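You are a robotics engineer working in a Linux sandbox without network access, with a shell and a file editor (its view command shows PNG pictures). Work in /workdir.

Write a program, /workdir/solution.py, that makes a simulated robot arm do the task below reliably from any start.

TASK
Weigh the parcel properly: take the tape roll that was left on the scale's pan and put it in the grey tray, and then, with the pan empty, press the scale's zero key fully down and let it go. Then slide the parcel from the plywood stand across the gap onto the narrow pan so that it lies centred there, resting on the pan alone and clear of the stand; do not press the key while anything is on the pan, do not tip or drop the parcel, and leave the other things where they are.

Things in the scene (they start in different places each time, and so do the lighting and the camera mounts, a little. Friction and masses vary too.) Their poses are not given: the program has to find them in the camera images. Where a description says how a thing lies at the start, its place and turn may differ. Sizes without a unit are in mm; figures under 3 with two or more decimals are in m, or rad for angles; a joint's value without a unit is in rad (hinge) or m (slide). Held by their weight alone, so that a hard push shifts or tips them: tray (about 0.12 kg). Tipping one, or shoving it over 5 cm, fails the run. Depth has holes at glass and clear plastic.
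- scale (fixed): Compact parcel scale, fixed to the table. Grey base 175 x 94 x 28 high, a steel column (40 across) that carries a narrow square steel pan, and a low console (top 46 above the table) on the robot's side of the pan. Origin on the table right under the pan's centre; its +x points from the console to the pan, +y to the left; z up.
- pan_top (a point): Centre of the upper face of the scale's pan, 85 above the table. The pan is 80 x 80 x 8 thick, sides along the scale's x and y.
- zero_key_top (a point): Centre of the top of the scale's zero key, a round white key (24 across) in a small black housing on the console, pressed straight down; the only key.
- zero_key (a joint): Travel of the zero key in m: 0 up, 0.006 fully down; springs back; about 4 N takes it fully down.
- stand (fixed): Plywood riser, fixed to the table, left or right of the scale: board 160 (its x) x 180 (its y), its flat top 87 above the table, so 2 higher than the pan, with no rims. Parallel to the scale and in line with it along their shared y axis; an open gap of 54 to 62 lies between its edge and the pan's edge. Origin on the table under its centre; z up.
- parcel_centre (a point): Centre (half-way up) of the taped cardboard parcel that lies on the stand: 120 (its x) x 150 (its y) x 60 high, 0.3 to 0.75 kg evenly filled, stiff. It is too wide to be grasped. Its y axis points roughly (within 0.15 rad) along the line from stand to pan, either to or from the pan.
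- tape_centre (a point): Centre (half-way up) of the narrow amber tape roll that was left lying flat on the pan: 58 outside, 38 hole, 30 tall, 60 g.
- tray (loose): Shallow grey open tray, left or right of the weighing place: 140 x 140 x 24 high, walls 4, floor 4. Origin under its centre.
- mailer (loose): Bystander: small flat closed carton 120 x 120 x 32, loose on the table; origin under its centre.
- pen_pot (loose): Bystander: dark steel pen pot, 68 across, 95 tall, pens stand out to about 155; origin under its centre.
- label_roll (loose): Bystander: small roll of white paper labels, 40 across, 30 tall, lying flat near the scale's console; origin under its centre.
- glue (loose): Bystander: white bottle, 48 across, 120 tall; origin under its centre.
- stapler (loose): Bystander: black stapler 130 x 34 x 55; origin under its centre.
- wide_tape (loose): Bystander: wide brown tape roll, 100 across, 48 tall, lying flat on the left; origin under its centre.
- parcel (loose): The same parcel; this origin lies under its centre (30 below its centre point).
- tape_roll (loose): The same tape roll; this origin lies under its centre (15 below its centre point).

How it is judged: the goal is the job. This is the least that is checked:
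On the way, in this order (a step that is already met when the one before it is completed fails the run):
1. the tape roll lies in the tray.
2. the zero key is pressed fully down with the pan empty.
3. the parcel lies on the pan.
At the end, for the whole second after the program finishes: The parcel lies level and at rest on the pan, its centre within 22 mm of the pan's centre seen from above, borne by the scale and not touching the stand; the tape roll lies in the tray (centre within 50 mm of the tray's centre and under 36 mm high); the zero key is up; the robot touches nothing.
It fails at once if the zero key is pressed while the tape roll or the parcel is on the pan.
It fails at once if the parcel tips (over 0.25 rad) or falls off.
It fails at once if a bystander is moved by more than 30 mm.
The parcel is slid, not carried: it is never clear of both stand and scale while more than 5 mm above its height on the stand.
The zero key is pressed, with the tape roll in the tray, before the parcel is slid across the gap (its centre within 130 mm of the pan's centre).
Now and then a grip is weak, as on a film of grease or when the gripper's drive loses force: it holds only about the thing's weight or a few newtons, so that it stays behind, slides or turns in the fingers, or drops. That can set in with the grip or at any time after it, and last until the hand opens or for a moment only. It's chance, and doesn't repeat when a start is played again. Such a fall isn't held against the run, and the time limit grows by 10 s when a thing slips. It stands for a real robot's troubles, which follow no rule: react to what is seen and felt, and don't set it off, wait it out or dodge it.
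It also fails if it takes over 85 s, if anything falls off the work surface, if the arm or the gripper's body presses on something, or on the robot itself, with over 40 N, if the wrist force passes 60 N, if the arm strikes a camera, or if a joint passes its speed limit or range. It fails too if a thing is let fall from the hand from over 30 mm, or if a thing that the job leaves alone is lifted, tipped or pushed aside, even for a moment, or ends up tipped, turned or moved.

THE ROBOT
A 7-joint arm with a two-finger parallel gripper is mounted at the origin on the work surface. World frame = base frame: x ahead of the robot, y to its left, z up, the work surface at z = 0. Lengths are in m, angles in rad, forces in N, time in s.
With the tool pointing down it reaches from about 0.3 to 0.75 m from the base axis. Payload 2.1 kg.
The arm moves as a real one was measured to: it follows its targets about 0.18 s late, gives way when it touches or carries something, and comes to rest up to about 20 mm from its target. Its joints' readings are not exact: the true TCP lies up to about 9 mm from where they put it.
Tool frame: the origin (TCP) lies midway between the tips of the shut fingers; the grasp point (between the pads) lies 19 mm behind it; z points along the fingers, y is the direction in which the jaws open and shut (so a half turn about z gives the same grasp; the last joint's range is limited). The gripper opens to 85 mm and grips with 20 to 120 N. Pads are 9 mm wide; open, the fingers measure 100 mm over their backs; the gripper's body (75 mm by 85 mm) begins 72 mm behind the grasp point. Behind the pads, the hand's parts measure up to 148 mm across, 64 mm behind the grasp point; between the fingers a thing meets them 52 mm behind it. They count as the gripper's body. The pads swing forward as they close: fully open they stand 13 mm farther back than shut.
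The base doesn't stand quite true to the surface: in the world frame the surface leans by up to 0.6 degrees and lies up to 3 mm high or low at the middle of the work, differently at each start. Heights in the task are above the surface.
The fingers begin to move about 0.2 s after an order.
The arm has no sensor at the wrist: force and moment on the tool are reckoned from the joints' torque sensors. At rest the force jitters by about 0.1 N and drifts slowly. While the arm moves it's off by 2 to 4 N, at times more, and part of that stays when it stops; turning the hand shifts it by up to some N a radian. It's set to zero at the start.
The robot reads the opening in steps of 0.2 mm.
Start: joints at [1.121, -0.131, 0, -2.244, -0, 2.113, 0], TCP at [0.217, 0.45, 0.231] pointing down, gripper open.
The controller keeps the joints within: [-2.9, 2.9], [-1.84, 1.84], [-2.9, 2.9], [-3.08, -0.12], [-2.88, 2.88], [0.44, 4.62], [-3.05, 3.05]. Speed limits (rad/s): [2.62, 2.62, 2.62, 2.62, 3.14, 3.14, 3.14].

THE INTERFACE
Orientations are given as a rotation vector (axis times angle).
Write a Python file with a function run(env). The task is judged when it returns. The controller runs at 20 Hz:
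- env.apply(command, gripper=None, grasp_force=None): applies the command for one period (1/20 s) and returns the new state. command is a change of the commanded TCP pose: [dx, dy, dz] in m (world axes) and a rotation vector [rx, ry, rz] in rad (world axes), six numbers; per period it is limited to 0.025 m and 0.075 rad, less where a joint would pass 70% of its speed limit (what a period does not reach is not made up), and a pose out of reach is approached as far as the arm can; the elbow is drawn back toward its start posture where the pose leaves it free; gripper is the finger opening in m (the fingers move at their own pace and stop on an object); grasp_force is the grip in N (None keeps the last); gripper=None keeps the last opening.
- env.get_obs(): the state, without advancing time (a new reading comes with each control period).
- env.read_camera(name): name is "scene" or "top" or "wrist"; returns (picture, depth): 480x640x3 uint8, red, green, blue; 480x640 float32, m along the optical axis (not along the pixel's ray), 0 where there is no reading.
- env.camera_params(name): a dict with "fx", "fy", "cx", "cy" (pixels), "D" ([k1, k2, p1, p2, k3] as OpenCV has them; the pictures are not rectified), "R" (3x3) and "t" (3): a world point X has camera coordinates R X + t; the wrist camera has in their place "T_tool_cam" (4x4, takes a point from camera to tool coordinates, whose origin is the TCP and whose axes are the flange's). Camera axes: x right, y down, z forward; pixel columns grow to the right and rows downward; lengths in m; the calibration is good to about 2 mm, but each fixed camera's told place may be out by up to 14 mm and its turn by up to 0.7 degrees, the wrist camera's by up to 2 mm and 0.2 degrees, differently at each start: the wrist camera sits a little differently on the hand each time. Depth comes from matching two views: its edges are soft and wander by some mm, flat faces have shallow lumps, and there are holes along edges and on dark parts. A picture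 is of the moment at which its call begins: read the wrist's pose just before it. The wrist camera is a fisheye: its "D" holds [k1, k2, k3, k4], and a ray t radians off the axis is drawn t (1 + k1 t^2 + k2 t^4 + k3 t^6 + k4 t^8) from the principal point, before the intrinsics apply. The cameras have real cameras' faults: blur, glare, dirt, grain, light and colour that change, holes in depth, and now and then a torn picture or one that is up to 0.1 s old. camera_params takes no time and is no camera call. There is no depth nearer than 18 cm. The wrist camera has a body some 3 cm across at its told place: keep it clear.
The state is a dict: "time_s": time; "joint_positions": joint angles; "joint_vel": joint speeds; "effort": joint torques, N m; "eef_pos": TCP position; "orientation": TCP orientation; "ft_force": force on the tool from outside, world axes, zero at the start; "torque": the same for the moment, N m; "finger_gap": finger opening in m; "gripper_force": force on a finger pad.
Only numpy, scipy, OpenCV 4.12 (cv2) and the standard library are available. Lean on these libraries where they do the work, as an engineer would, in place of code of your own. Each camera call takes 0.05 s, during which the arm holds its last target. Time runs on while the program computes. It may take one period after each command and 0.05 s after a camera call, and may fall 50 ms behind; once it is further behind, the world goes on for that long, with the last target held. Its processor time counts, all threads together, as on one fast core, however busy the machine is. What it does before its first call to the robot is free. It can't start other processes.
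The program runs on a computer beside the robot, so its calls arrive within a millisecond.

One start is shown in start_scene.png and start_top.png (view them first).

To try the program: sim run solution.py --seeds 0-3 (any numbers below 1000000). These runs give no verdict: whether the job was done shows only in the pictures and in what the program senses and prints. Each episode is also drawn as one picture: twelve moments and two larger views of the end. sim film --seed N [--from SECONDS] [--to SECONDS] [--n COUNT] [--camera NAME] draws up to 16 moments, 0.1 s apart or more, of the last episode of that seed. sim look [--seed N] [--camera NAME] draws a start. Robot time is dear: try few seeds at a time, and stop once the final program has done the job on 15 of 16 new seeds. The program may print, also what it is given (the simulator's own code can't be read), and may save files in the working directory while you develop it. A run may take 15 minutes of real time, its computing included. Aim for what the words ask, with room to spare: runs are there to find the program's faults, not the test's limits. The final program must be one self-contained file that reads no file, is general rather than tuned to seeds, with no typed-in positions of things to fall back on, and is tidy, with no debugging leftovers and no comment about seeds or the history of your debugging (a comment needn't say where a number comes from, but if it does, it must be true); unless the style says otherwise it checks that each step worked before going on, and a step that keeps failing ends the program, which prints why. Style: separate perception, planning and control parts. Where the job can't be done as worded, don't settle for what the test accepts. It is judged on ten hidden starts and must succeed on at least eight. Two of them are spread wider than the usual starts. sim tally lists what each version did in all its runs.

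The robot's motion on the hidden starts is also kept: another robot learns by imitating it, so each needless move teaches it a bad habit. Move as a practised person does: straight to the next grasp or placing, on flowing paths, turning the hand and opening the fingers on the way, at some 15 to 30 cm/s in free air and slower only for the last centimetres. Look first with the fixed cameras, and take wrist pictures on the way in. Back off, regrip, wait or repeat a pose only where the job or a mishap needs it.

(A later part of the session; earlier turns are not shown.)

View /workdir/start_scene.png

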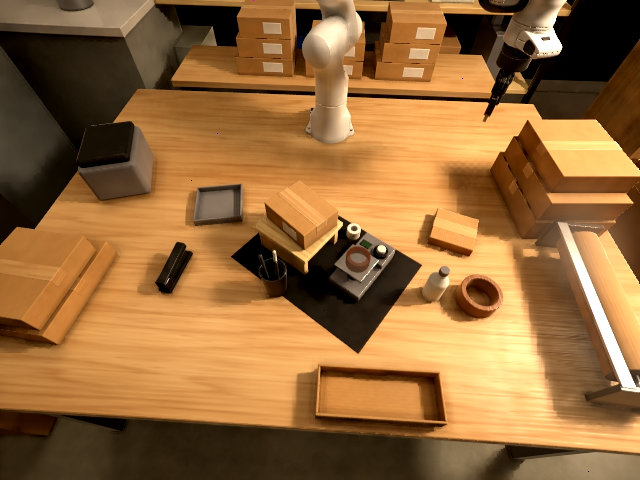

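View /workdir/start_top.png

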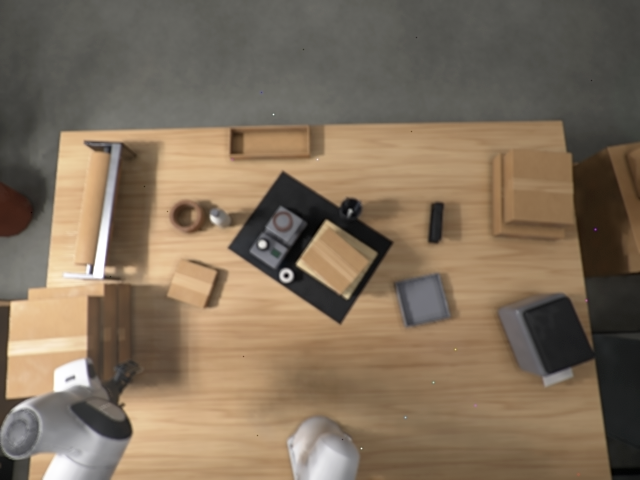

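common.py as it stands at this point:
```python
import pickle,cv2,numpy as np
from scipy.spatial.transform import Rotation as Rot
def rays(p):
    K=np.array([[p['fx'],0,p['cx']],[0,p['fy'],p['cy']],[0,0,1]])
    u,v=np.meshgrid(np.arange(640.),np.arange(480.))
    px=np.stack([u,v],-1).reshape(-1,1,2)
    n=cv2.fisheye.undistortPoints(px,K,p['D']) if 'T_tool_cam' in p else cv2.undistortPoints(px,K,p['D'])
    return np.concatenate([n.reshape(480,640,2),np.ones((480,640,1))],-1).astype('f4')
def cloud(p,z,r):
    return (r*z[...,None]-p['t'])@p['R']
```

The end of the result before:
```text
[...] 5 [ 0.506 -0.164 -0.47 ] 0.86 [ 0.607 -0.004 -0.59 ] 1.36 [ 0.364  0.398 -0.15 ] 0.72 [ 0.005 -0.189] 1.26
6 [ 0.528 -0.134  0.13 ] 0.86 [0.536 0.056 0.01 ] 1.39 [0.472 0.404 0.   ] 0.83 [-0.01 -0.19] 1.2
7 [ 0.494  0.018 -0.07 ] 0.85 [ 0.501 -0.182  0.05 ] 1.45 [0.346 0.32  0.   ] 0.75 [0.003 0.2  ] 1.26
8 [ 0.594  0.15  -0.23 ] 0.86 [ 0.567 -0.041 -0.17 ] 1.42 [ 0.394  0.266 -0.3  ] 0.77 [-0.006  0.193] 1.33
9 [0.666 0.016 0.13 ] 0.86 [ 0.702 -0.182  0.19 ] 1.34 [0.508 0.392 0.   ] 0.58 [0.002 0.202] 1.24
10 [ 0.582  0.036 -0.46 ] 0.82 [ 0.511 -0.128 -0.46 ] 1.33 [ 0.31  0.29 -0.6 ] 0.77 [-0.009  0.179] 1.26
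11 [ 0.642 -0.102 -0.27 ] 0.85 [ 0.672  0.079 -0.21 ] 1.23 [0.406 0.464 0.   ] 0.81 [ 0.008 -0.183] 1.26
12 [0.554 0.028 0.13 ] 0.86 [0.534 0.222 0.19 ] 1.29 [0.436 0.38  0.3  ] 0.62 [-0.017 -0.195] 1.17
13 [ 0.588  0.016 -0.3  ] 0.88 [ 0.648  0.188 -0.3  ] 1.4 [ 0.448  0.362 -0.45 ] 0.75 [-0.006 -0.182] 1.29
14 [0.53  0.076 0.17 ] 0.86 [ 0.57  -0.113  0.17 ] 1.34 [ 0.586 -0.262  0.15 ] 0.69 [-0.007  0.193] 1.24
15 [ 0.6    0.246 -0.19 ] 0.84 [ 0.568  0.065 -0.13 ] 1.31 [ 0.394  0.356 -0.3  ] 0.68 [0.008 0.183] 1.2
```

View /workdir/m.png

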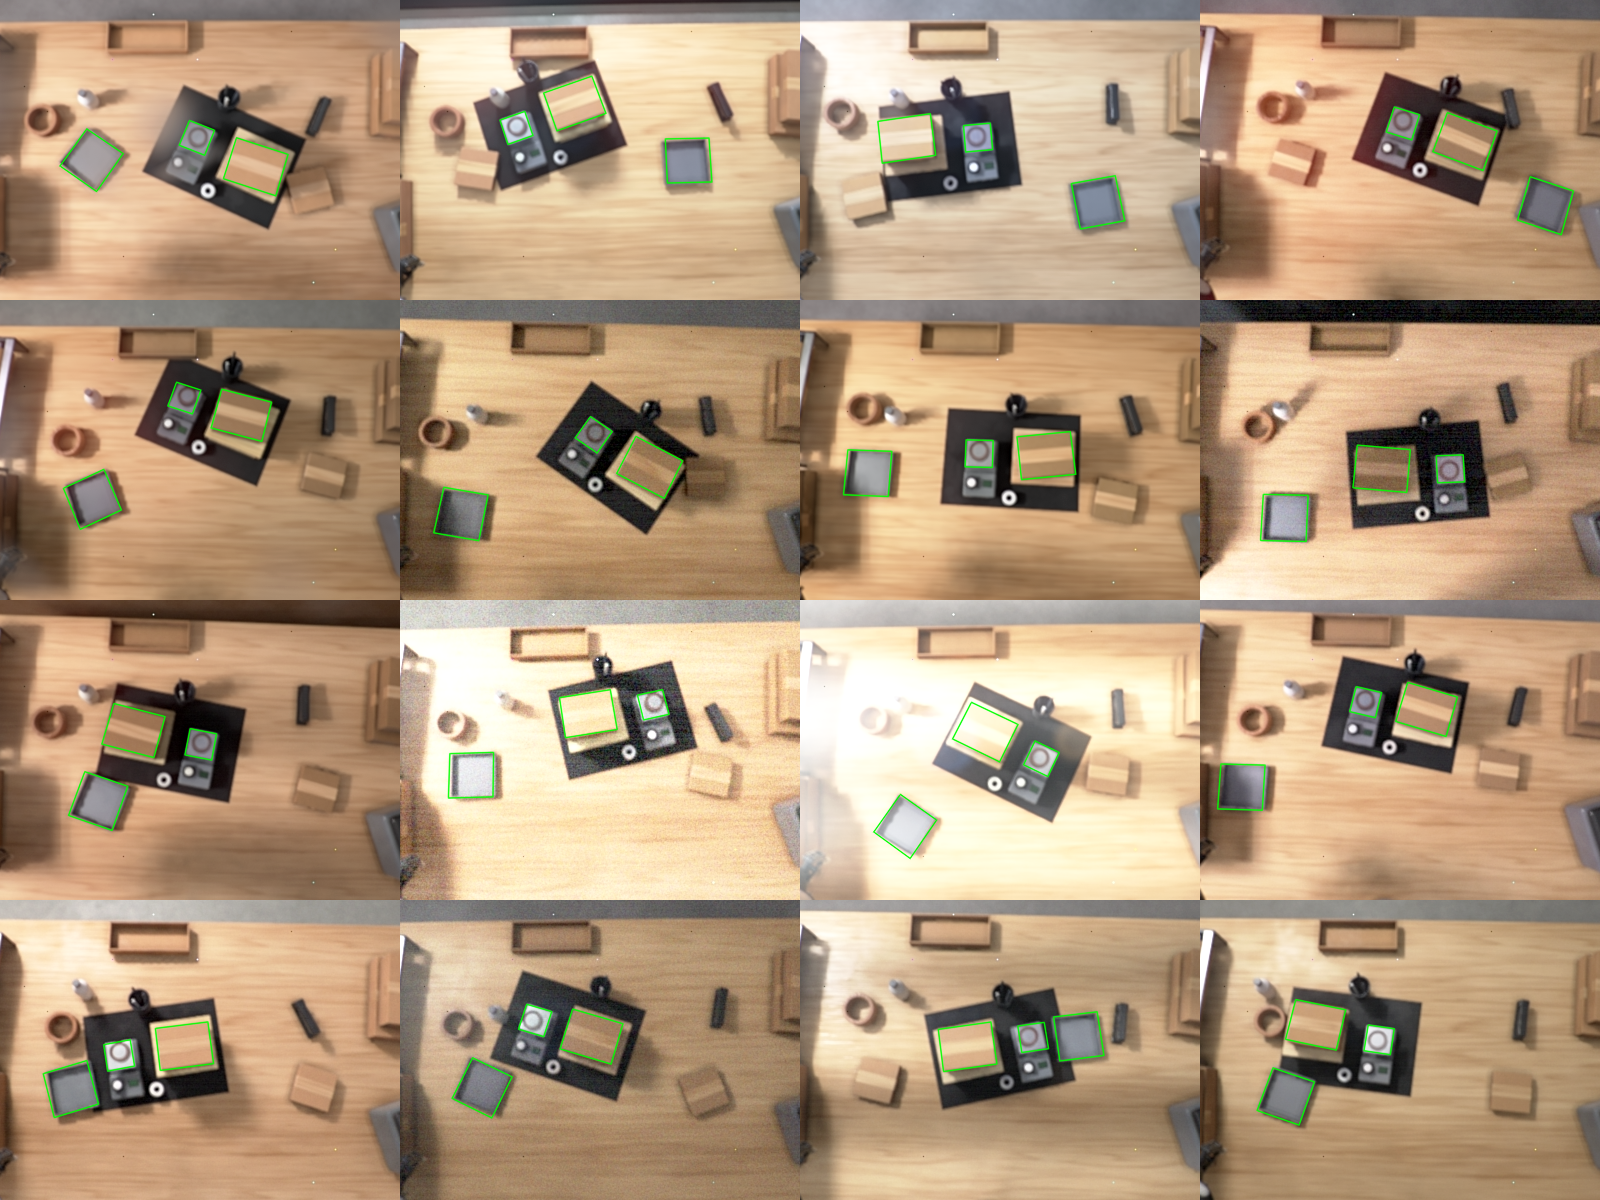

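```bash
cd /workdir; mkdir -p ex; cat > p_ex.py <<'E'
import pickle
def down(yaw,tilt=0):
    return Rotation.from_euler('ZYX',[yaw,tilt,np.pi])
def run(env):
    L={c:Lens(env.camera_params(c)) for c in ['top','scene','wrist']}
    V=[]
    for c in ['top','scene']:
        p=env.camera_params(c); V.append(View(L[c],*env.read_camera(c),p['R'].T,-p['R'].T@p['t']).level())
    pts=V[0].cloud()
    pa,s1=find_parcel(pts,Grid(*WORK_AREA,.006),np.arange(-.9,.91,.1))
    sc,s2=find_scale(pts,pa); tr,_=find_tray(V,sc,pa)
    side=np.sign(to_local(sc,pa[:2])[1]); yaw=sc[2]+side*np.pi/2
    s=env.get_obs(); cp=s['eef_pos'].copy(); cR=Rotation.from_rotvec(s['orientation'])
    cur=np.r_[cp,cR.as_euler('ZYX')[0],0]
    log=[];pics=[]
    def go(goal,T,g=None,hold=.8,n=3):
        nonlocal cp,cR,cur
        t0=env.get_obs()['time_s']; a=cur.copy(); k=0
        while True:
            t=env.get_obs()['time_s']-t0+.05; u=min(t/T,1); w=u*u*(3-2*u)
            cur=a+(np.array(goal)-a)*w; R=down(*cur[3:])
            dp=cur[:3]-cp; dr=(R*cR.inv()).as_rotvec()
            dp*=min(1,.024/(np.linalg.norm(dp)+1e-9)); dr*=min(1,.074/(np.linalg.norm(dr)+1e-9))
            cp=cp+dp; cR=Rotation.from_rotvec(dr)*cR
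            s=env.apply(np.r_[dp,dr],gripper=g); log.append((s,cp.copy(),cR.as_rotvec()))
            k+=1
            if (t>T*.5 and t<T and k%5==0 and n) or t>T+hold:
                o=env.get_obs(); pics.append((o,*env.read_camera('wrist')))
            if t>T+hold: break
    go([*sc[:2],.22,yaw,0],3.2)
    go([*sc[:2],.14,yaw,0],.8)
    go([*to_world(sc,(-.08,.02)),.12,yaw,0],.8,0.)
    go([*to_world(sc,(-.08,.02)),.2,yaw,0],.8,0.,n=0)
    go([*to_world(pa,(0,side*.11)),.2,yaw,.2],1.6,.085)
    go([*to_world(pa,(0,side*.125)),.105,yaw,.2],1,.085)
    pickle.dump(dict(log=log,pics=pics,sc=sc,pa=pa,tr=tr,wp=env.camera_params('wrist')),open('ex/e%d.pkl'%round(sc[0]*1000),'wb'))
    print(sc,pa)
E
cat p_head.py p_coarse.py p_ex.py > ex.py; sim run ex.py --seeds 0-1 --film;  sim run ex.py --seeds 8; ls ex pics
```

```text
seed 0: ran (15.47 s, 0.57 s of it while the program computed)
  peaks (forces smoothed over 0.04 s; joint_speed as a share of its limit): {'wrist_N': 2.76, 'joint_speed': 0.32}
  printed:
    [ 0.59121065 -0.01684053 -0.4       ] [ 0.502 -0.178 -0.4  ]
seed 1: ran (15.99 s, 1.04 s of it while the program computed)
  peaks (forces smoothed over 0.04 s; joint_speed as a share of its limit): {'wrist_N': 1.28, 'joint_speed': 0.33}
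  printed:
    [0.6164422  0.25560326 0.36      ] [0.676 0.068 0.3  ]
seed 0 drawn, picture: /workdir/pics/film_18_0.png
seed 1 drawn, picture: /workdir/pics/film_18_1.png
2 run
seed 8: ran (15.62 s, 0.62 s of it while the program computed)
  peaks (forces smoothed over 0.04 s; joint_speed as a share of its limit): {'wrist_N': 1.2, 'joint_speed': 0.35}
  printed:
    [ 0.56665017 -0.04425252 -0.2       ] [ 0.592  0.152 -0.2  ]
seed 8 drawn, picture: /workdir/pics/film_19_8.png
1 run
ex:
e567.pkl
e591.pkl
e616.pkl

pics:
film_18_0.png
film_18_1.png
film_19_8.png
```

```bash
cd /workdir; cat > v5.py <<'E'
from common import *
import sys
np.set_printoptions(suppress=True,linewidth=200,precision=1)
d=pickle.load(open('ex/e591.pkl','rb'))
T=np.array([l[0]['time_s'] for l in d['log']]); C=np.array([l[1] for l in d['log']])
for s,c,r in d['log'][::4]:
    cl=np.array([np.interp(s['time_s']-.15,T,C[:,i]) for i in range(3)])
    print('%.2f'%s['time_s'],c*1e3,(s['eef_pos']-cl)*1e3,(Rot.from_rotvec(s['orientation'])*Rot.from_rotvec(r).inv()).as_rotvec()*1e3,s['ft_force'],round(s['finger_gap']*1e3))
print(len(d['pics']))
ims=[p[1][...,::-1] for p in d['pics']]
sel=[2,4,6,8,11,12,14,16,-1]
cv2.imwrite('m.png',np.vstack([np.hstack([ims[j] for j in sel[i:i+3]]) for i in (0,3,6)]))
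E
python3 v5.py
```

View /workdir/m.png

View /workdir/pics/film_18_0.png

```text
0.62 [217.4 449.4 229.7] [-0.3  0.3  0. ] [-3.   1.5  2.2] [-0.  -0.2  0.1] 85
0.82 [223.6 441.7 229.5] [-1.   1.1 -0.1] [-3.3  1.7 53.2] [-0.4  0.2  0.3] 85
1.02 [237.3 424.7 229.2] [-2.8  5.8 -2.2] [ -7.2   5.1 118.4] [ 0.3  0.7 -0.4] 85
1.22 [257.2 399.8 228.6] [-1.9  9.2 -5.1] [-12.3  11.8 167.8] [ 1.7  1.  -1.2] 85
1.42 [282.3 368.5 228. ] [-1.7 10.7 -4.9] [-11.   17.7 206.9] [ 0.6  1.9 -1.9] 85
1.62 [311.5 332.  227.2] [-2.2 10.9 -3.7] [ -8.2  20.7 238.1] [ 2.8 -0.5 -0.9] 85
1.82 [343.8 291.8 226.4] [-2.4 10.1 -3.1] [ -7.5  21.2 262. ] [ 4.  -2.1 -1.4] 85
2.02 [378.  249.2 225.5] [-2.8  9.4 -3. ] [ -5.6  20.6 277.7] [ 2.6 -1.9 -1.7] 85
2.22 [412.9 205.5 224.6] [-4.3  8.4 -2.5] [ -1.9  18.5 285.2] [ 2.1 -4.3 -1.8] 85
2.47 [456.2 151.6 223.5] [-13.4   7.   -1.4] [  7.5  11.1 240.5] [ 3.7 -6.7 -1. ] 85
2.72 [496.  101.9 222.5] [-17.7   6.5   0.1] [  9.7   3.9 220.1] [ 2.8 -8.8 -2.2] 85
2.92 [526.1  64.4 221.7] [-17.6   5.6  -0.3] [  0.1   0.7 285.7] [ 2.9 -8.8 -1. ] 85
3.17 [556.7  26.2 220.9] [-15.2   3.9  -1.7] [-11.2  -4.  280.2] [  1.5 -10.9  -1.8] 85
3.42 [578.8  -1.3 220.3] [-11.3   2.8  -3.1] [-13.5 -10.9 180.8] [ -2.4 -11.   -1.3] 85
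3.67 [590.1 -15.5 220. ] [-8.8  1.  -3.8] [-14.9  -8.8 101. ] [ -2.6 -11.5  -1.6] 85
3.87 [591.2 -16.8 220. ] [-6.4 -1.3 -4.2] [-16.5  -7.   41.5] [ -3.  -12.   -1.1] 85
4.07 [591.2 -16.8 220. ] [-4.3 -2.9 -4.4] [-16.9  -5.9  25.8] [ -3.6 -10.5  -0.6] 85
4.27 [591.2 -16.8 220. ] [-3.9 -1.2 -4.2] [-14.3  -5.9  23.4] [ -2.8 -10.8  -0.8] 85
4.47 [591.2 -16.8 220. ] [-3.8 -0.6 -4.4] [-11.9  -5.8  22.5] [ -3.  -10.9  -1.4] 85
4.72 [591.2 -16.8 219.1] [-3.7 -0.3 -4.6] [-9.1 -5.7 21.5] [ -3.2 -10.9  -1.1] 85
4.92 [591.2 -16.8 201.4] [-3.9  0.1 -2.1] [-7.6 -4.  21.3] [ -3.  -10.9  -0.7] 85
5.12 [591.2 -16.8 172.5] [-4.6 -0.2  7.2] [-9.1  9.  21.2] [ -3.5 -11.5   0.1] 85
5.37 [591.2 -16.8 143.4] [-3.  -1.5  6.6] [-16.1  14.9  21.8] [ -3.  -10.5  -0.1] 85
5.57 [591.2 -16.8 140. ] [-3.3 -2.  -0.1] [-19.7  19.   22.8] [ -2.6 -11.8  -1.7] 85
5.77 [591.2 -16.8 140. ] [-3.3 -1.9 -4.2] [-18.3  20.7  22.8] [ -2.7 -11.7  -0.8] 85
5.97 [591.2 -16.8 140. ] [-3.1 -1.6 -4.3] [-15.8  20.1  22.5] [ -2.6 -11.9  -0.8] 85
6.17 [591.2 -16.8 140. ] [-3.  -1.1 -4.5] [-13.4  20.   21.9] [ -2.6 -11.3  -1.2] 85
6.42 [588.4 -14.7 139.1] [-3.  -0.6 -4.7] [-10.8  20.   21.1] [ -2.3 -11.4  -1.3] 85
6.62 [570.4  -1.2 133.7] [ 2.1 -1.9 -4.1] [-8.7 20.2 19.2] [ -2.  -11.5  -0.8] 72
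6.82 [546.2  17.  126.3] [ 9.8 -3.2 -5.7] [-1.7 22.4 15.4] [ -3.4 -10.9  -1.8] 42
7.07 [526.1  32.2 120.2] [12.9 -1.8 -3.1] [ 6.5 20.2 12.5] [ -3.6 -10.9  -1.1] 4
7.27 [525.3  32.7 120. ] [ 4.2  2.5 -5. ] [ 7.7 24.4 13.5] [-2.1 -9.3 -1.5] 0
7.47 [525.3  32.7 120. ] [ 0.5  3.3 -5.4] [ 8.  23.9 13.6] [ -1.4 -11.9  -1.8] 0
7.67 [525.3  32.7 120. ] [ 0.6  3.3 -5.2] [ 8.  23.3 13.7] [ -1.  -11.   -1.8] 0
7.87 [525.3  32.7 120. ] [ 0.6  3.3 -5.2] [ 8.  23.2 13.6] [ -0.8 -11.2  -1.8] 0
8.12 [525.3  32.7 123.4] [ 0.6  3.3 -5.2] [ 7.8 23.2 13.7] [ -0.8 -11.   -1.7] 0
8.32 [525.3  32.7 145.3] [ 1.9  3.4 -9.4] [ 7.9 17.2 14.1] [ -2.  -11.2  -1.5] 0
8.52 [525.3  32.7 174.7] [  2.    4.1 -16.8] [ 9.4  6.8 15.1] [ -2.1 -11.5  -1.6] 0
8.72 [525.3  32.7 196.6] [  0.6   4.4 -14.2] [11.2  3.5 15.8] [ -2.4 -11.4  -0.8] 0
8.92 [525.3  32.7 200. ] [ 0.2  4.4 -7.6] [12.6 -2.3 15.9] [ -2.7 -10.9  -0. ] 0
9.12 [525.3  32.7 200. ] [-0.2  4.2 -4.6] [12.6 -3.7 15.8] [ -3.7 -12.2  -0.8] 0
9.32 [525.3  32.7 200. ] [-0.3  4.2 -4.6] [12.4 -3.2 15.9] [ -3.5 -12.   -0.8] 0
9.52 [525.3  32.7 200. ] [-0.3  4.2 -4.6] [12.4 -3.2 15.8] [ -3.4 -12.   -1. ] 0
9.77 [524.6  29.2 200. ] [-0.3  4.2 -4.6] [10.3 -2.3 15.9] [ -3.7 -12.1  -0.8] 0
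9.97 [519.2   3.9 200. ] [ 1.6  7.1 -4.6] [-4.7  3.9  6.8] [ -3.9 -12.2   0.3] 13
10.17 [510.  -39.6 200. ] [ 7.1 11.1 -5.6] [-30.1  17.1  -9.5] [-1.2 -9.  -0.8] 43
10.37 [498.4 -94.2 200. ] [ 7.7  6.  -6.2] [-51.4  32.8  -9.9] [ -3.1 -10.9   0.2] 73
10.57 [ 486.1 -152.4  200. ] [ 5.7  3.2 -4.9] [-52.3  36.2 -11.1] [ -2.3 -11.2  -0.5] 85
10.82 [ 471.9 -219.2  200. ] [ 1.3  4.6 -4.1] [-50.9  24.8 -14.9] [ -3.1 -11.8  -0.3] 85
11.07 [ 462.  -265.9  200. ] [-6.3  8.  -2.3] [-39.6  10.  -15.6] [ -3.7 -12.1  -2.2] 85
11.27 [ 459.2 -279.3  200. ] [-7.9  6.2 -1.7] [-28.6   5.1 -17. ] [ -5.1 -11.9  -2.5] 85
11.52 [ 459.2 -279.3  200. ] [-7.  -0.3 -3.7] [-23.1   7.3 -17. ] [ -3.9 -10.9  -3. ] 85
11.72 [ 459.2 -279.3  200. ] [-4.9  1.8 -4. ] [-23.1   7.6 -11.4] [ -3.1 -10.6  -2.5] 85
11.92 [ 459.2 -279.3  200. ] [-4.5  2.1 -3.8] [-22.7   7.1 -10.6] [ -2.7 -10.8  -2.6] 85
12.12 [ 459.2 -279.3  200. ] [-4.7  1.8 -3.8] [-22.2   6.8 -11.4] [ -2.7 -10.8  -2.8] 85
12.37 [ 458.6 -280.8  190.1] [-4.6  1.9 -3.3] [-21.5   6.9 -11.4] [ -2.9 -10.6  -2.2] 85
12.57 [ 457.1 -284.2  166.6] [-5.7  3.7  4.2] [-14.9  15.8 -11.1] [ -1.9 -10.   -1.5] 85
12.77 [ 455.4 -288.3  138.4] [-4.1  3.   8.7] [-10.3  19.8  -9.7] [-1.5 -9.1 -1.2] 85
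13.02 [ 453.7 -292.3  110.8] [-3.8  2.4  4.9] [-8.6 24.4 -8.8] [ -1.4 -12.1  -2.2] 85
13.22 [ 453.3 -293.1  105. ] [-4.1  2.2  2.1] [-7.4 27.6 -8.3] [ -2.3 -11.3  -1.9] 85
13.42 [ 453.3 -293.1  105. ] [-4.4  1.8 -2.1] [-6.1 29.6 -8.5] [ -4.3 -11.8  -1.7] 85
13.62 [ 453.3 -293.1  105. ] [-3.7  2.1 -2.1] [-4.6 27.3 -8.4] [ -4.3 -11.8  -1.5] 85
13.82 [ 453.3 -293.1  105. ] [-3.3  2.4 -2.2] [-2.8 25.5 -8.6] [ -4.  -12.   -1.6] 85
14.02 [ 453.3 -293.1  105. ] [-2.9  2.7 -2.2] [-1.2 23.8 -8.9] [ -4.4 -11.5  -1.5] 85
17
```

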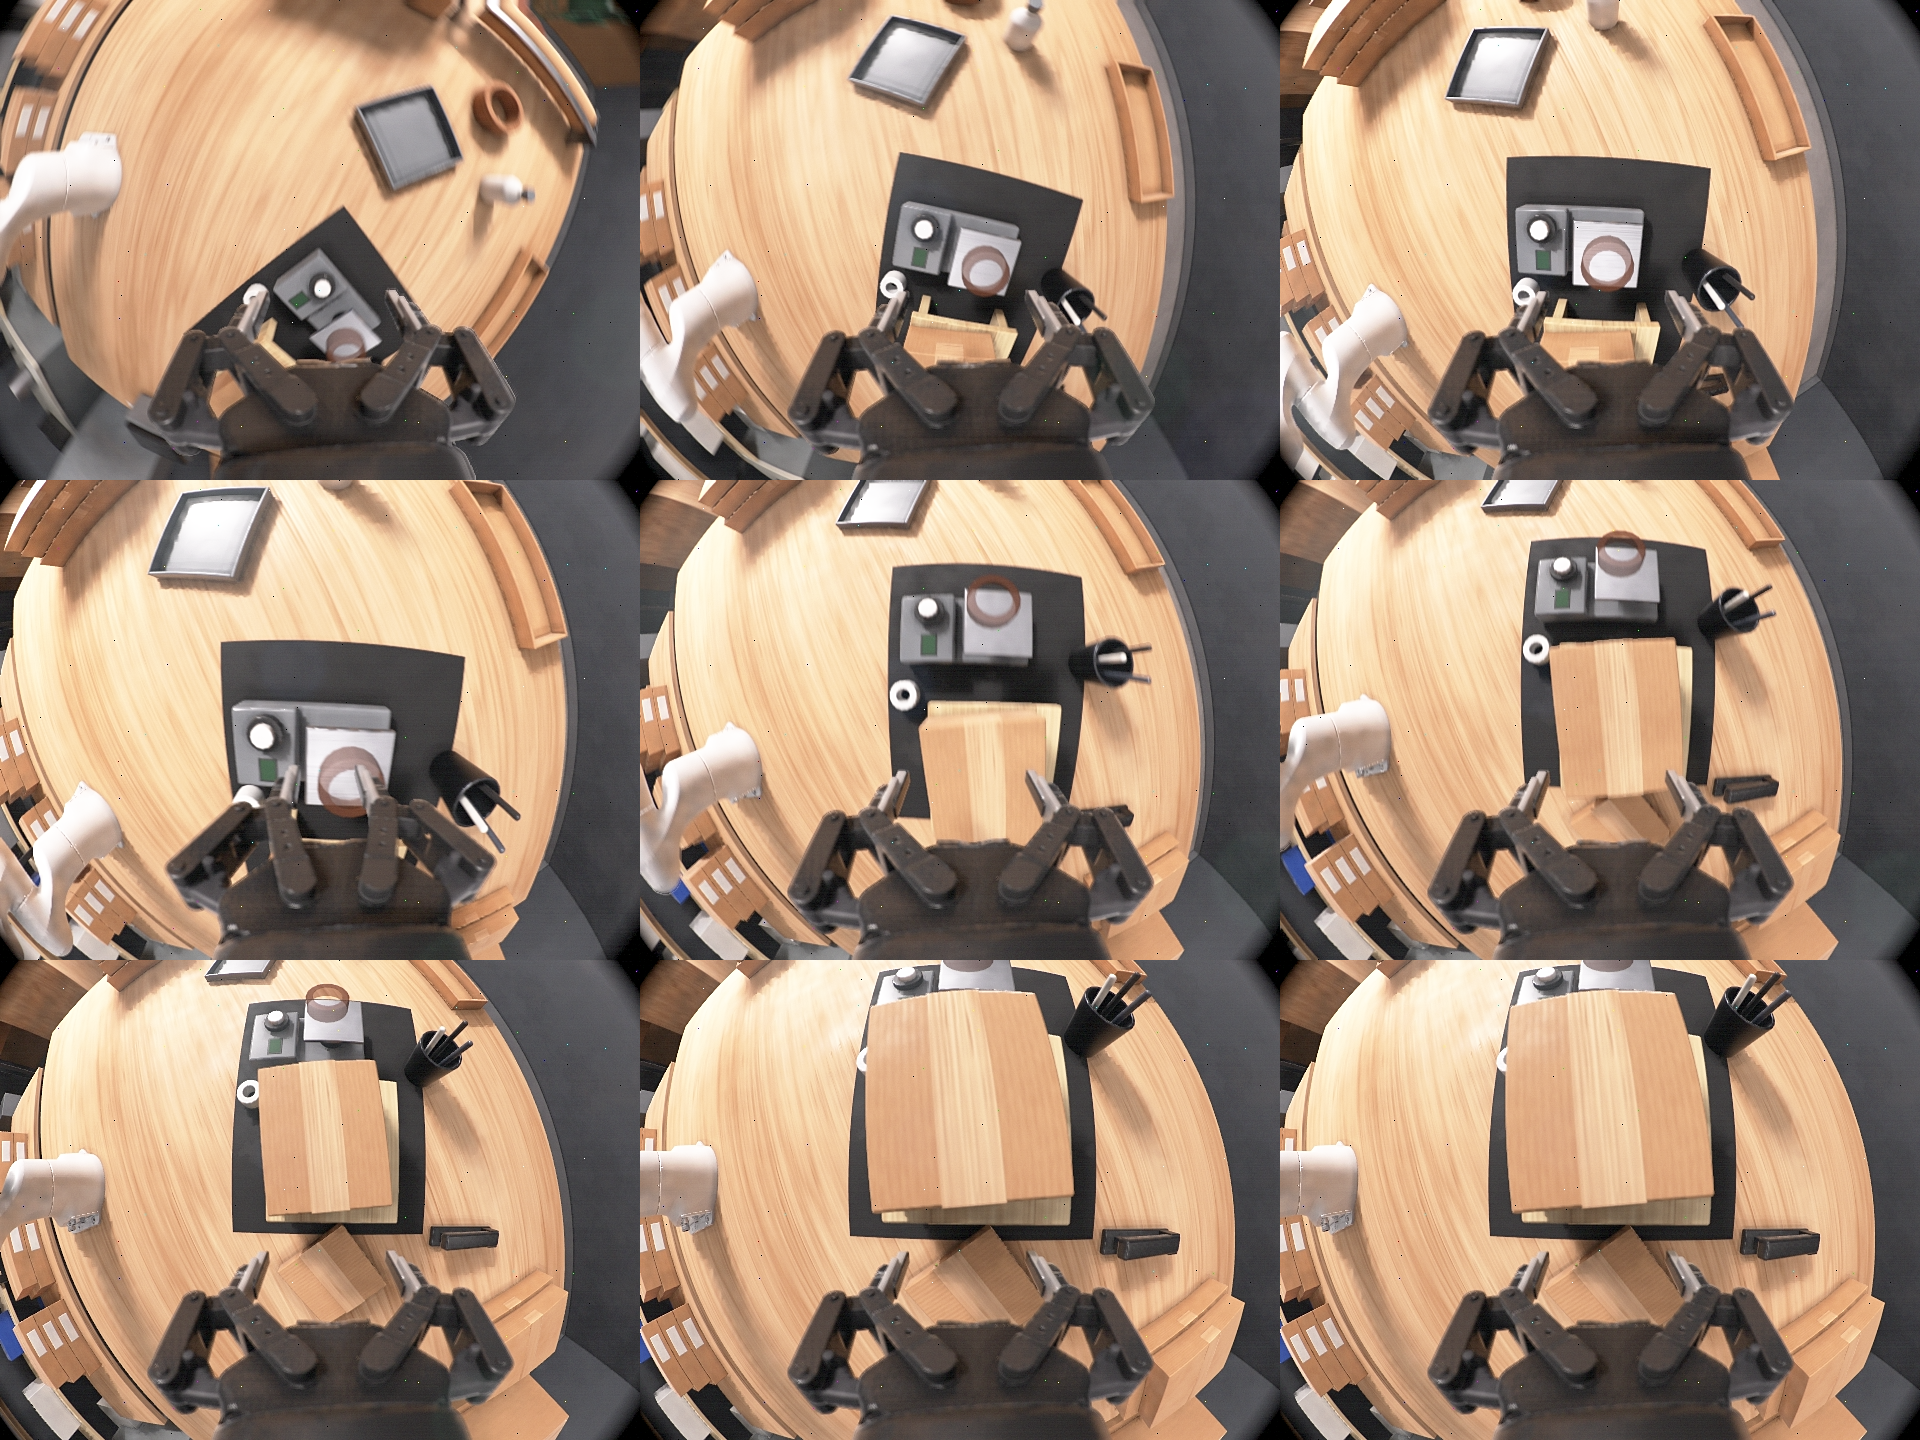

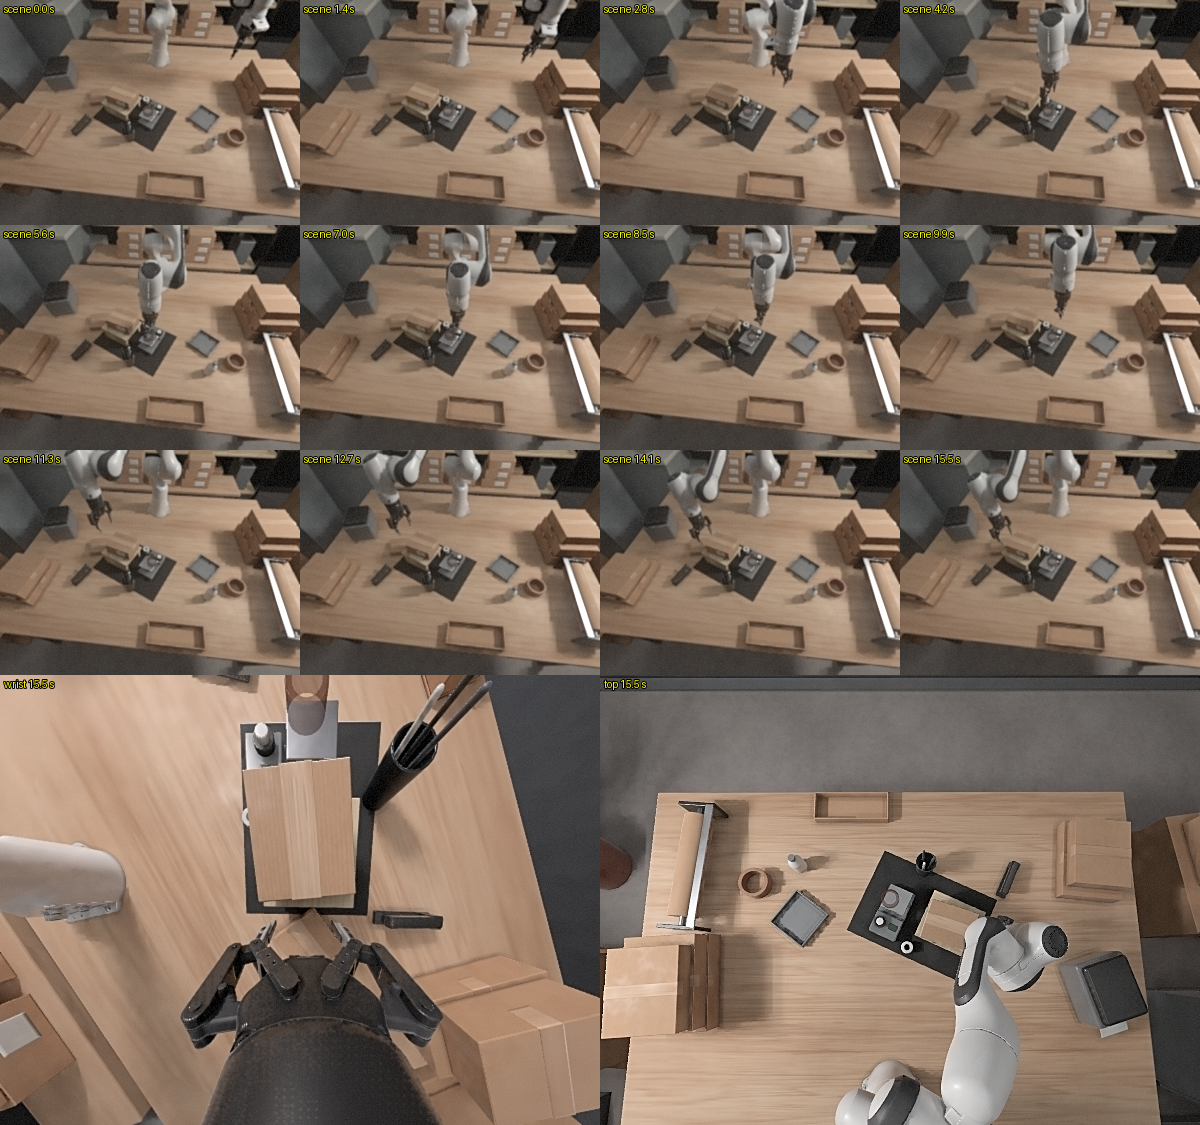

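```bash
cd /workdir; cat > v6.py <<'E'
import pickle,time
exec(open('p_head.py').read()+open('p_coarse.py').read())
np.set_printoptions(suppress=True,linewidth=200,precision=1)
def mk(L,wp,o,im,z):
    R=Rotation.from_rotvec(o['orientation']).as_matrix(); T=wp['T_tool_cam']
    return View(L,im,z,R@T[:3,:3],o['eef_pos']+R@T[:3,3])
if __name__=='__main__':
  rows=[]
  for f in ['e591','e616','e567']:
    d=pickle.load(open(f'ex/{f}.pkl','rb')); L=Lens(d['wp']); row=[];row2=[]
    for i,p in enumerate(d['pics']):
        v=mk(L,d['wp'],*p); P=v.cloud(); l=to_local(d['sc'],P[:,:2]); lp=to_local(d['pa'],P[:,:2])
        md=lambda m:round(float(np.median(P[m,2]))*1e3,1) if m.sum()>20 else None
        print(f,i,round(p[0]['time_s'],2),p[0]['eef_pos']*1e3,'tab',md((np.hypot(*l.T)<.25)&(abs(P[:,2])<.02)),'pan',md((abs(l).max(1)<.05)&(abs(P[:,2]-.085)<.02)),'par',md((abs(lp).max(1)<.05)&(abs(P[:,2]-.147)<.02)),'con',md((abs(l+(.085,.02)).max(1)<.02)&(abs(P[:,2]-.046)<.02)))
        if i in (4,6,8,9,11):
            g=Grid(d['sc'][:2]-(.03,0),.12,.00065)
            row.append(g.colours(v,.085)[::-1,:,::-1].astype('u1'))
            px=g.pixels(v,.085); Z=((v.lens.rays*v.depth[...,None])@v.R.T+v.origin)[...,2].astype('f4'); Z[v.depth==0]=-1
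            H=cv2.remap(Z,px,None,0)[::-1]; c=cv2.applyColorMap(np.clip((H+.01)/.13*255,0,255).astype('uint8'),cv2.COLORMAP_TURBO); c[H==-1]=0; row2.append(c)
    rows+=[np.hstack(row)]+([np.hstack(row2)] if f=='e591' else [])
  cv2.imwrite('m.png',np.vstack(rows))
E
python3 v6.py
```

View /workdir/m.png

```text
e591 0 2.32 [397.5 223.7 222.9] tab 10.0 pan None par None con None
e591 1 2.62 [438.1 160.  223.1] tab 8.6 pan None par None con 56.1
e591 2 2.92 [486.8  97.  221.9] tab 8.2 pan 93.9 par None con 55.1
e591 3 3.22 [531.1  44.  219.4] tab 7.9 pan 93.3 par None con 54.6
e591 4 3.52 [564.7   5.7 217. ] tab 7.6 pan 93.1 par None con 54.4
e591 5 4.62 [587.5 -17.3 215.5] tab 7.5 pan 92.8 par 155.3 con 53.9
e591 6 5.17 [587.2 -17.3 195.7] tab 7.4 pan 92.6 par None con 53.6
e591 7 6.27 [588.2 -17.7 135.4] tab 7.4 pan 92.6 par None con 53.7
e591 8 6.82 [574.2   0.1 126.2] tab 7.5 pan 92.7 par None con 53.7
e591 9 7.97 [525.9  36.1 114.8] tab 7.8 pan 93.0 par None con 54.7
e591 10 9.62 [525.   36.9 195.4] tab 8.0 pan 93.3 par None con 54.3
e591 11 10.67 [ 493.9 -135.3  195.5] tab 5.1 pan 90.0 par 153.4 con 51.3
e591 12 10.97 [ 468.7 -210.   196.7] tab 3.4 pan 88.0 par 151.9 con 49.6
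e591 13 11.27 [ 452.9 -265.4  198.3] tab 2.6 pan 87.2 par 150.8 con 49.1
e591 14 12.12 [ 454.5 -277.6  196.2] tab 1.8 pan 86.3 par 150.5 con 48.2
e591 15 12.92 [ 451.7 -285.8  145.3] tab -8.6 pan 75.8 par 140.1 con 38.0
e591 16 14.02 [ 450.4 -290.4  102.8] tab 2.5 pan None par None con 55.4
e616 0 2.83 [403.6 350.3 223.2] tab 7.1 pan None par None con None
e616 1 3.13 [460.2 324.  221.3] tab 6.0 pan 92.4 par None con 61.5
e616 2 3.43 [512.7 298.2 219.4] tab 5.5 pan 91.2 par None con 55.6
e616 3 3.73 [556.8 276.7 218.1] tab 5.1 pan 90.8 par None con 59.3
e616 4 4.03 [590.4 261.  216.7] tab 4.8 pan 90.4 par None con 59.9
e616 5 5.13 [613.4 255.9 215.2] tab 4.6 pan 90.1 par None con 60.5
e616 6 5.68 [612.6 257.3 194.7] tab 4.3 pan 89.9 par None con 59.9
e616 7 6.83 [614.  257.3 134.3] tab 4.3 pan 89.9 par None con 62.1
e616 8 7.38 [595.8 257.1 125.5] tab 4.4 pan 89.8 par None con 62.7
e616 9 8.53 [535.4 248.8 114.9] tab 4.6 pan 90.0 par None con 52.0
e616 10 10.18 [533.6 249.6 195.6] tab 4.8 pan 90.3 par None con 56.4
e616 11 11.23 [616.1  93.8 198.5] tab 2.1 pan 86.4 par 151.2 con 56.9
e616 12 11.53 [657.6  23.3 198.3] tab 1.9 pan 85.8 par 150.4 con 58.7
e616 13 12.68 [706.4 -33.6 196. ] tab -1.3 pan 82.0 par 148.1 con 55.0
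e616 14 13.48 [709.5 -42.2 142.7] tab -1.3 pan 81.9 par None con 54.5
e616 15 14.58 [711.4 -47.7 101.9] tab -1.7 pan 81.9 par None con 54.4
e567 0 2.4 [387.5 211.5 221.9] tab 9.3 pan 94.0 par 155.1 con 55.1
e567 1 2.7 [424.3 145.5 221.2] tab 8.4 pan 93.2 par 154.9 con 53.8
e567 2 3.0 [467.4  77.7 222.5] tab 8.7 pan 92.4 par 152.0 con 53.7
e567 3 3.3 [506.9  23.2 220.6] tab 8.5 pan 91.8 par 151.7 con 53.3
e567 4 3.6 [539.4 -17.5 218.3] tab 8.4 pan 91.4 par 151.3 con 53.1
e567 5 4.7 [562.8 -42.7 215.8] tab 8.4 pan 91.1 par None con 52.8
e567 6 5.25 [562.4 -43.5 196.5] tab 8.3 pan 91.0 par None con 52.7
e567 7 6.4 [563.3 -43.  135.4] tab 8.0 pan 90.7 par None con 52.2
e567 8 6.95 [546.9 -30.4 126.1] tab 8.0 pan 90.8 par None con 52.3
e567 9 8.1 [492.7  -4.8 115.5] tab 7.8 pan 90.9 par None con 52.4
e567 10 9.8 [492.3  -3.8 195.4] tab 8.5 pan 91.6 par None con 53.2
e567 11 10.85 [543.2 132.7 199.7] tab 9.8 pan 93.2 par 153.2 con 54.3
e567 12 11.15 [573.4 199.9 198.7] tab 10.6 pan 93.7 par 153.9 con 54.9
e567 13 12.3 [611.4 259.7 195.3] tab 11.7 pan 94.1 par 154.4 con 54.9
e567 14 12.85 [610.8 260.1 179.2] tab 11.6 pan 93.8 par 154.3 con 55.0
e567 15 13.15 [614.6 267.8 137.1] tab 10.5 pan 93.5 par None con 55.1
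e567 16 14.2 [615.6 272.8 101.6] tab 6.8 pan None par None con 55.0
```

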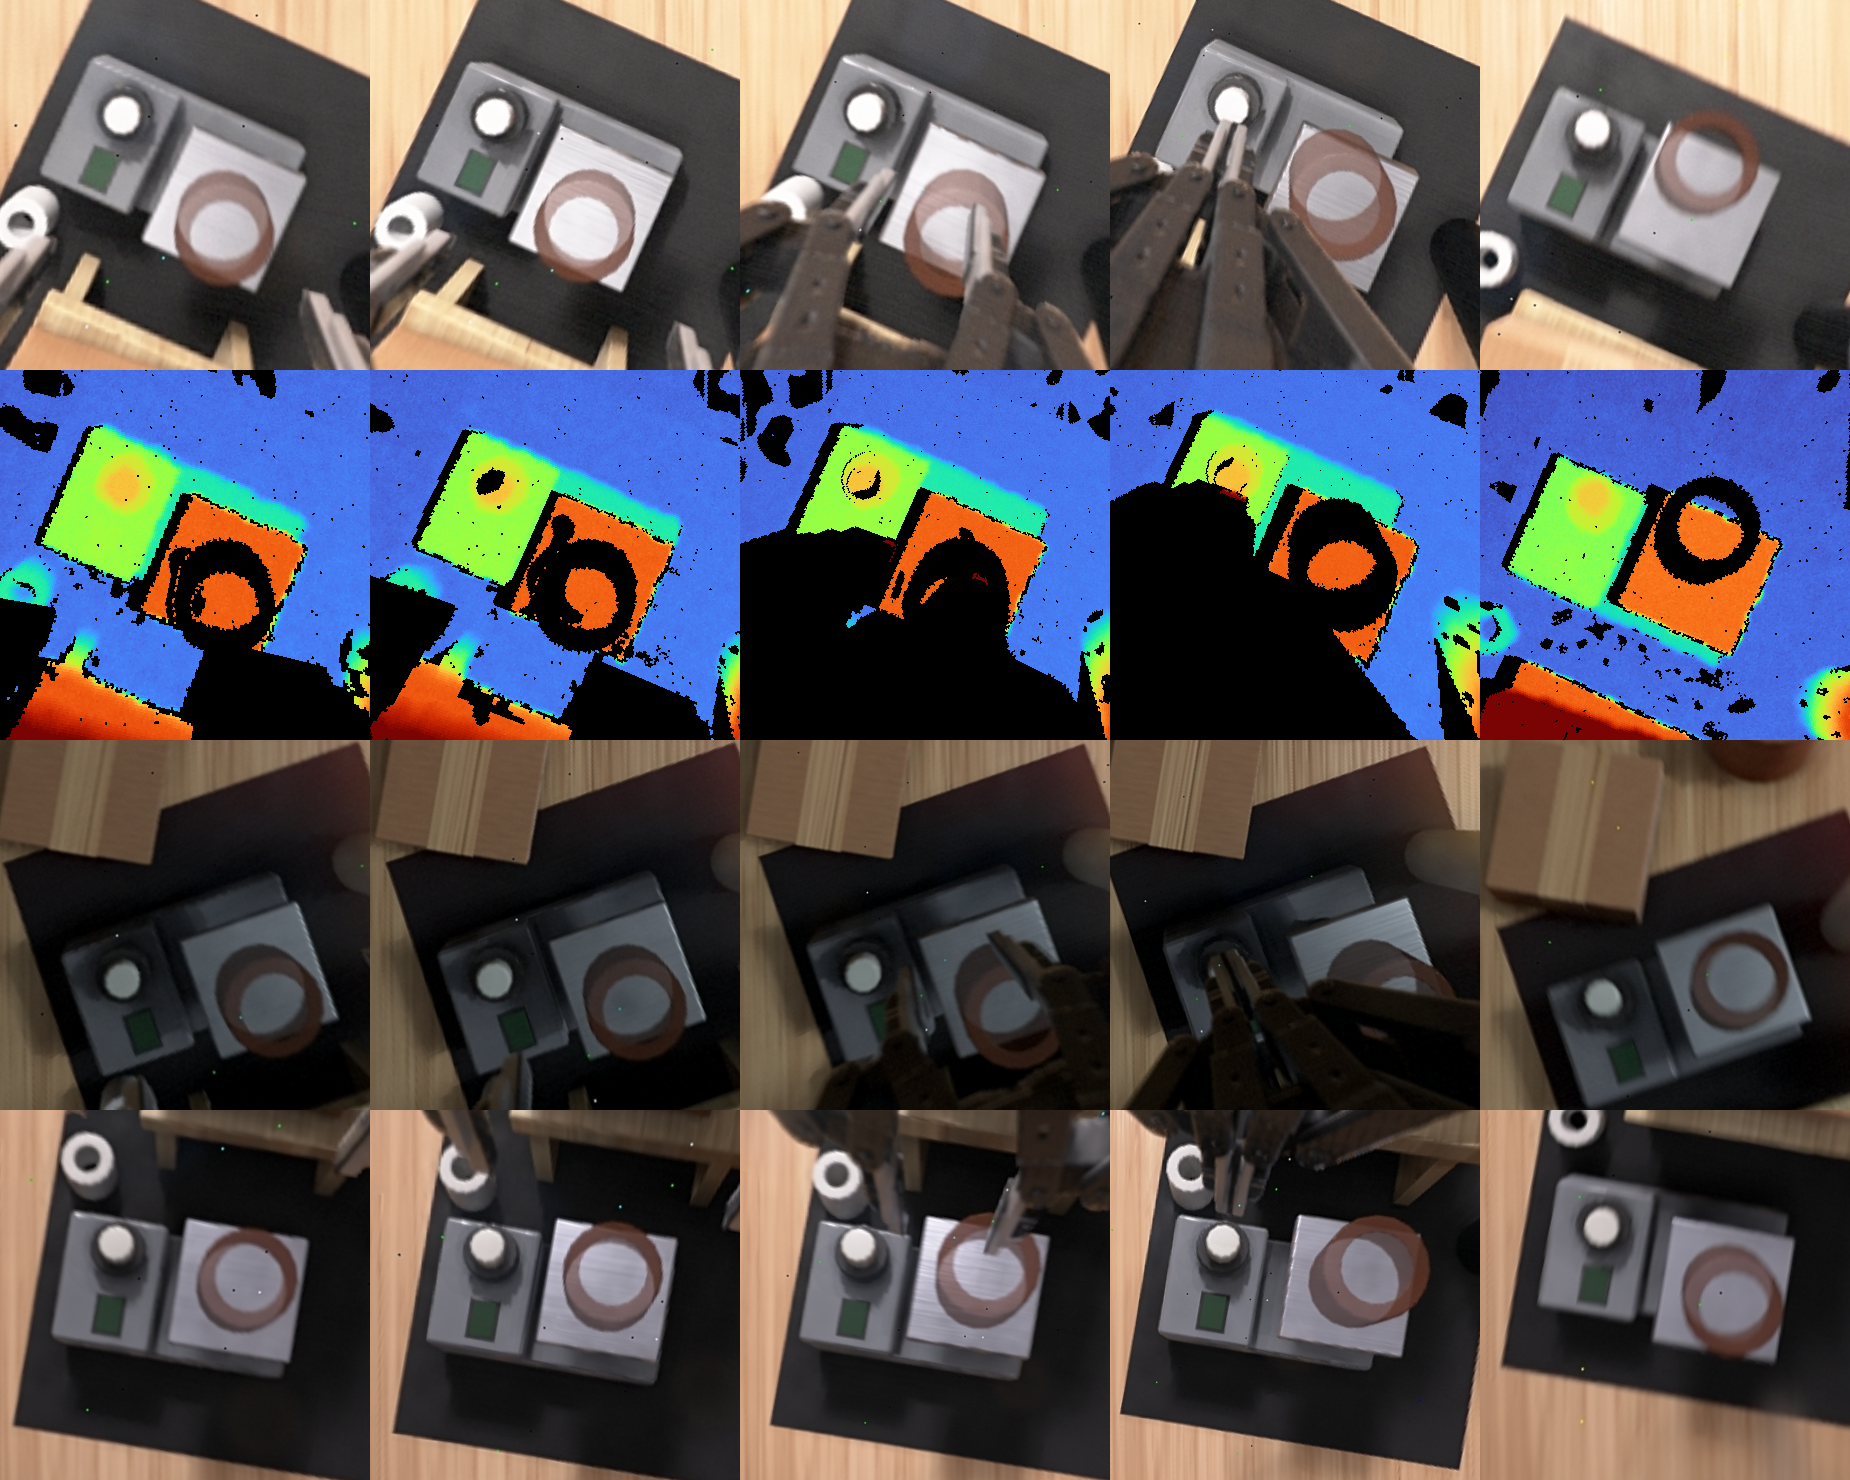

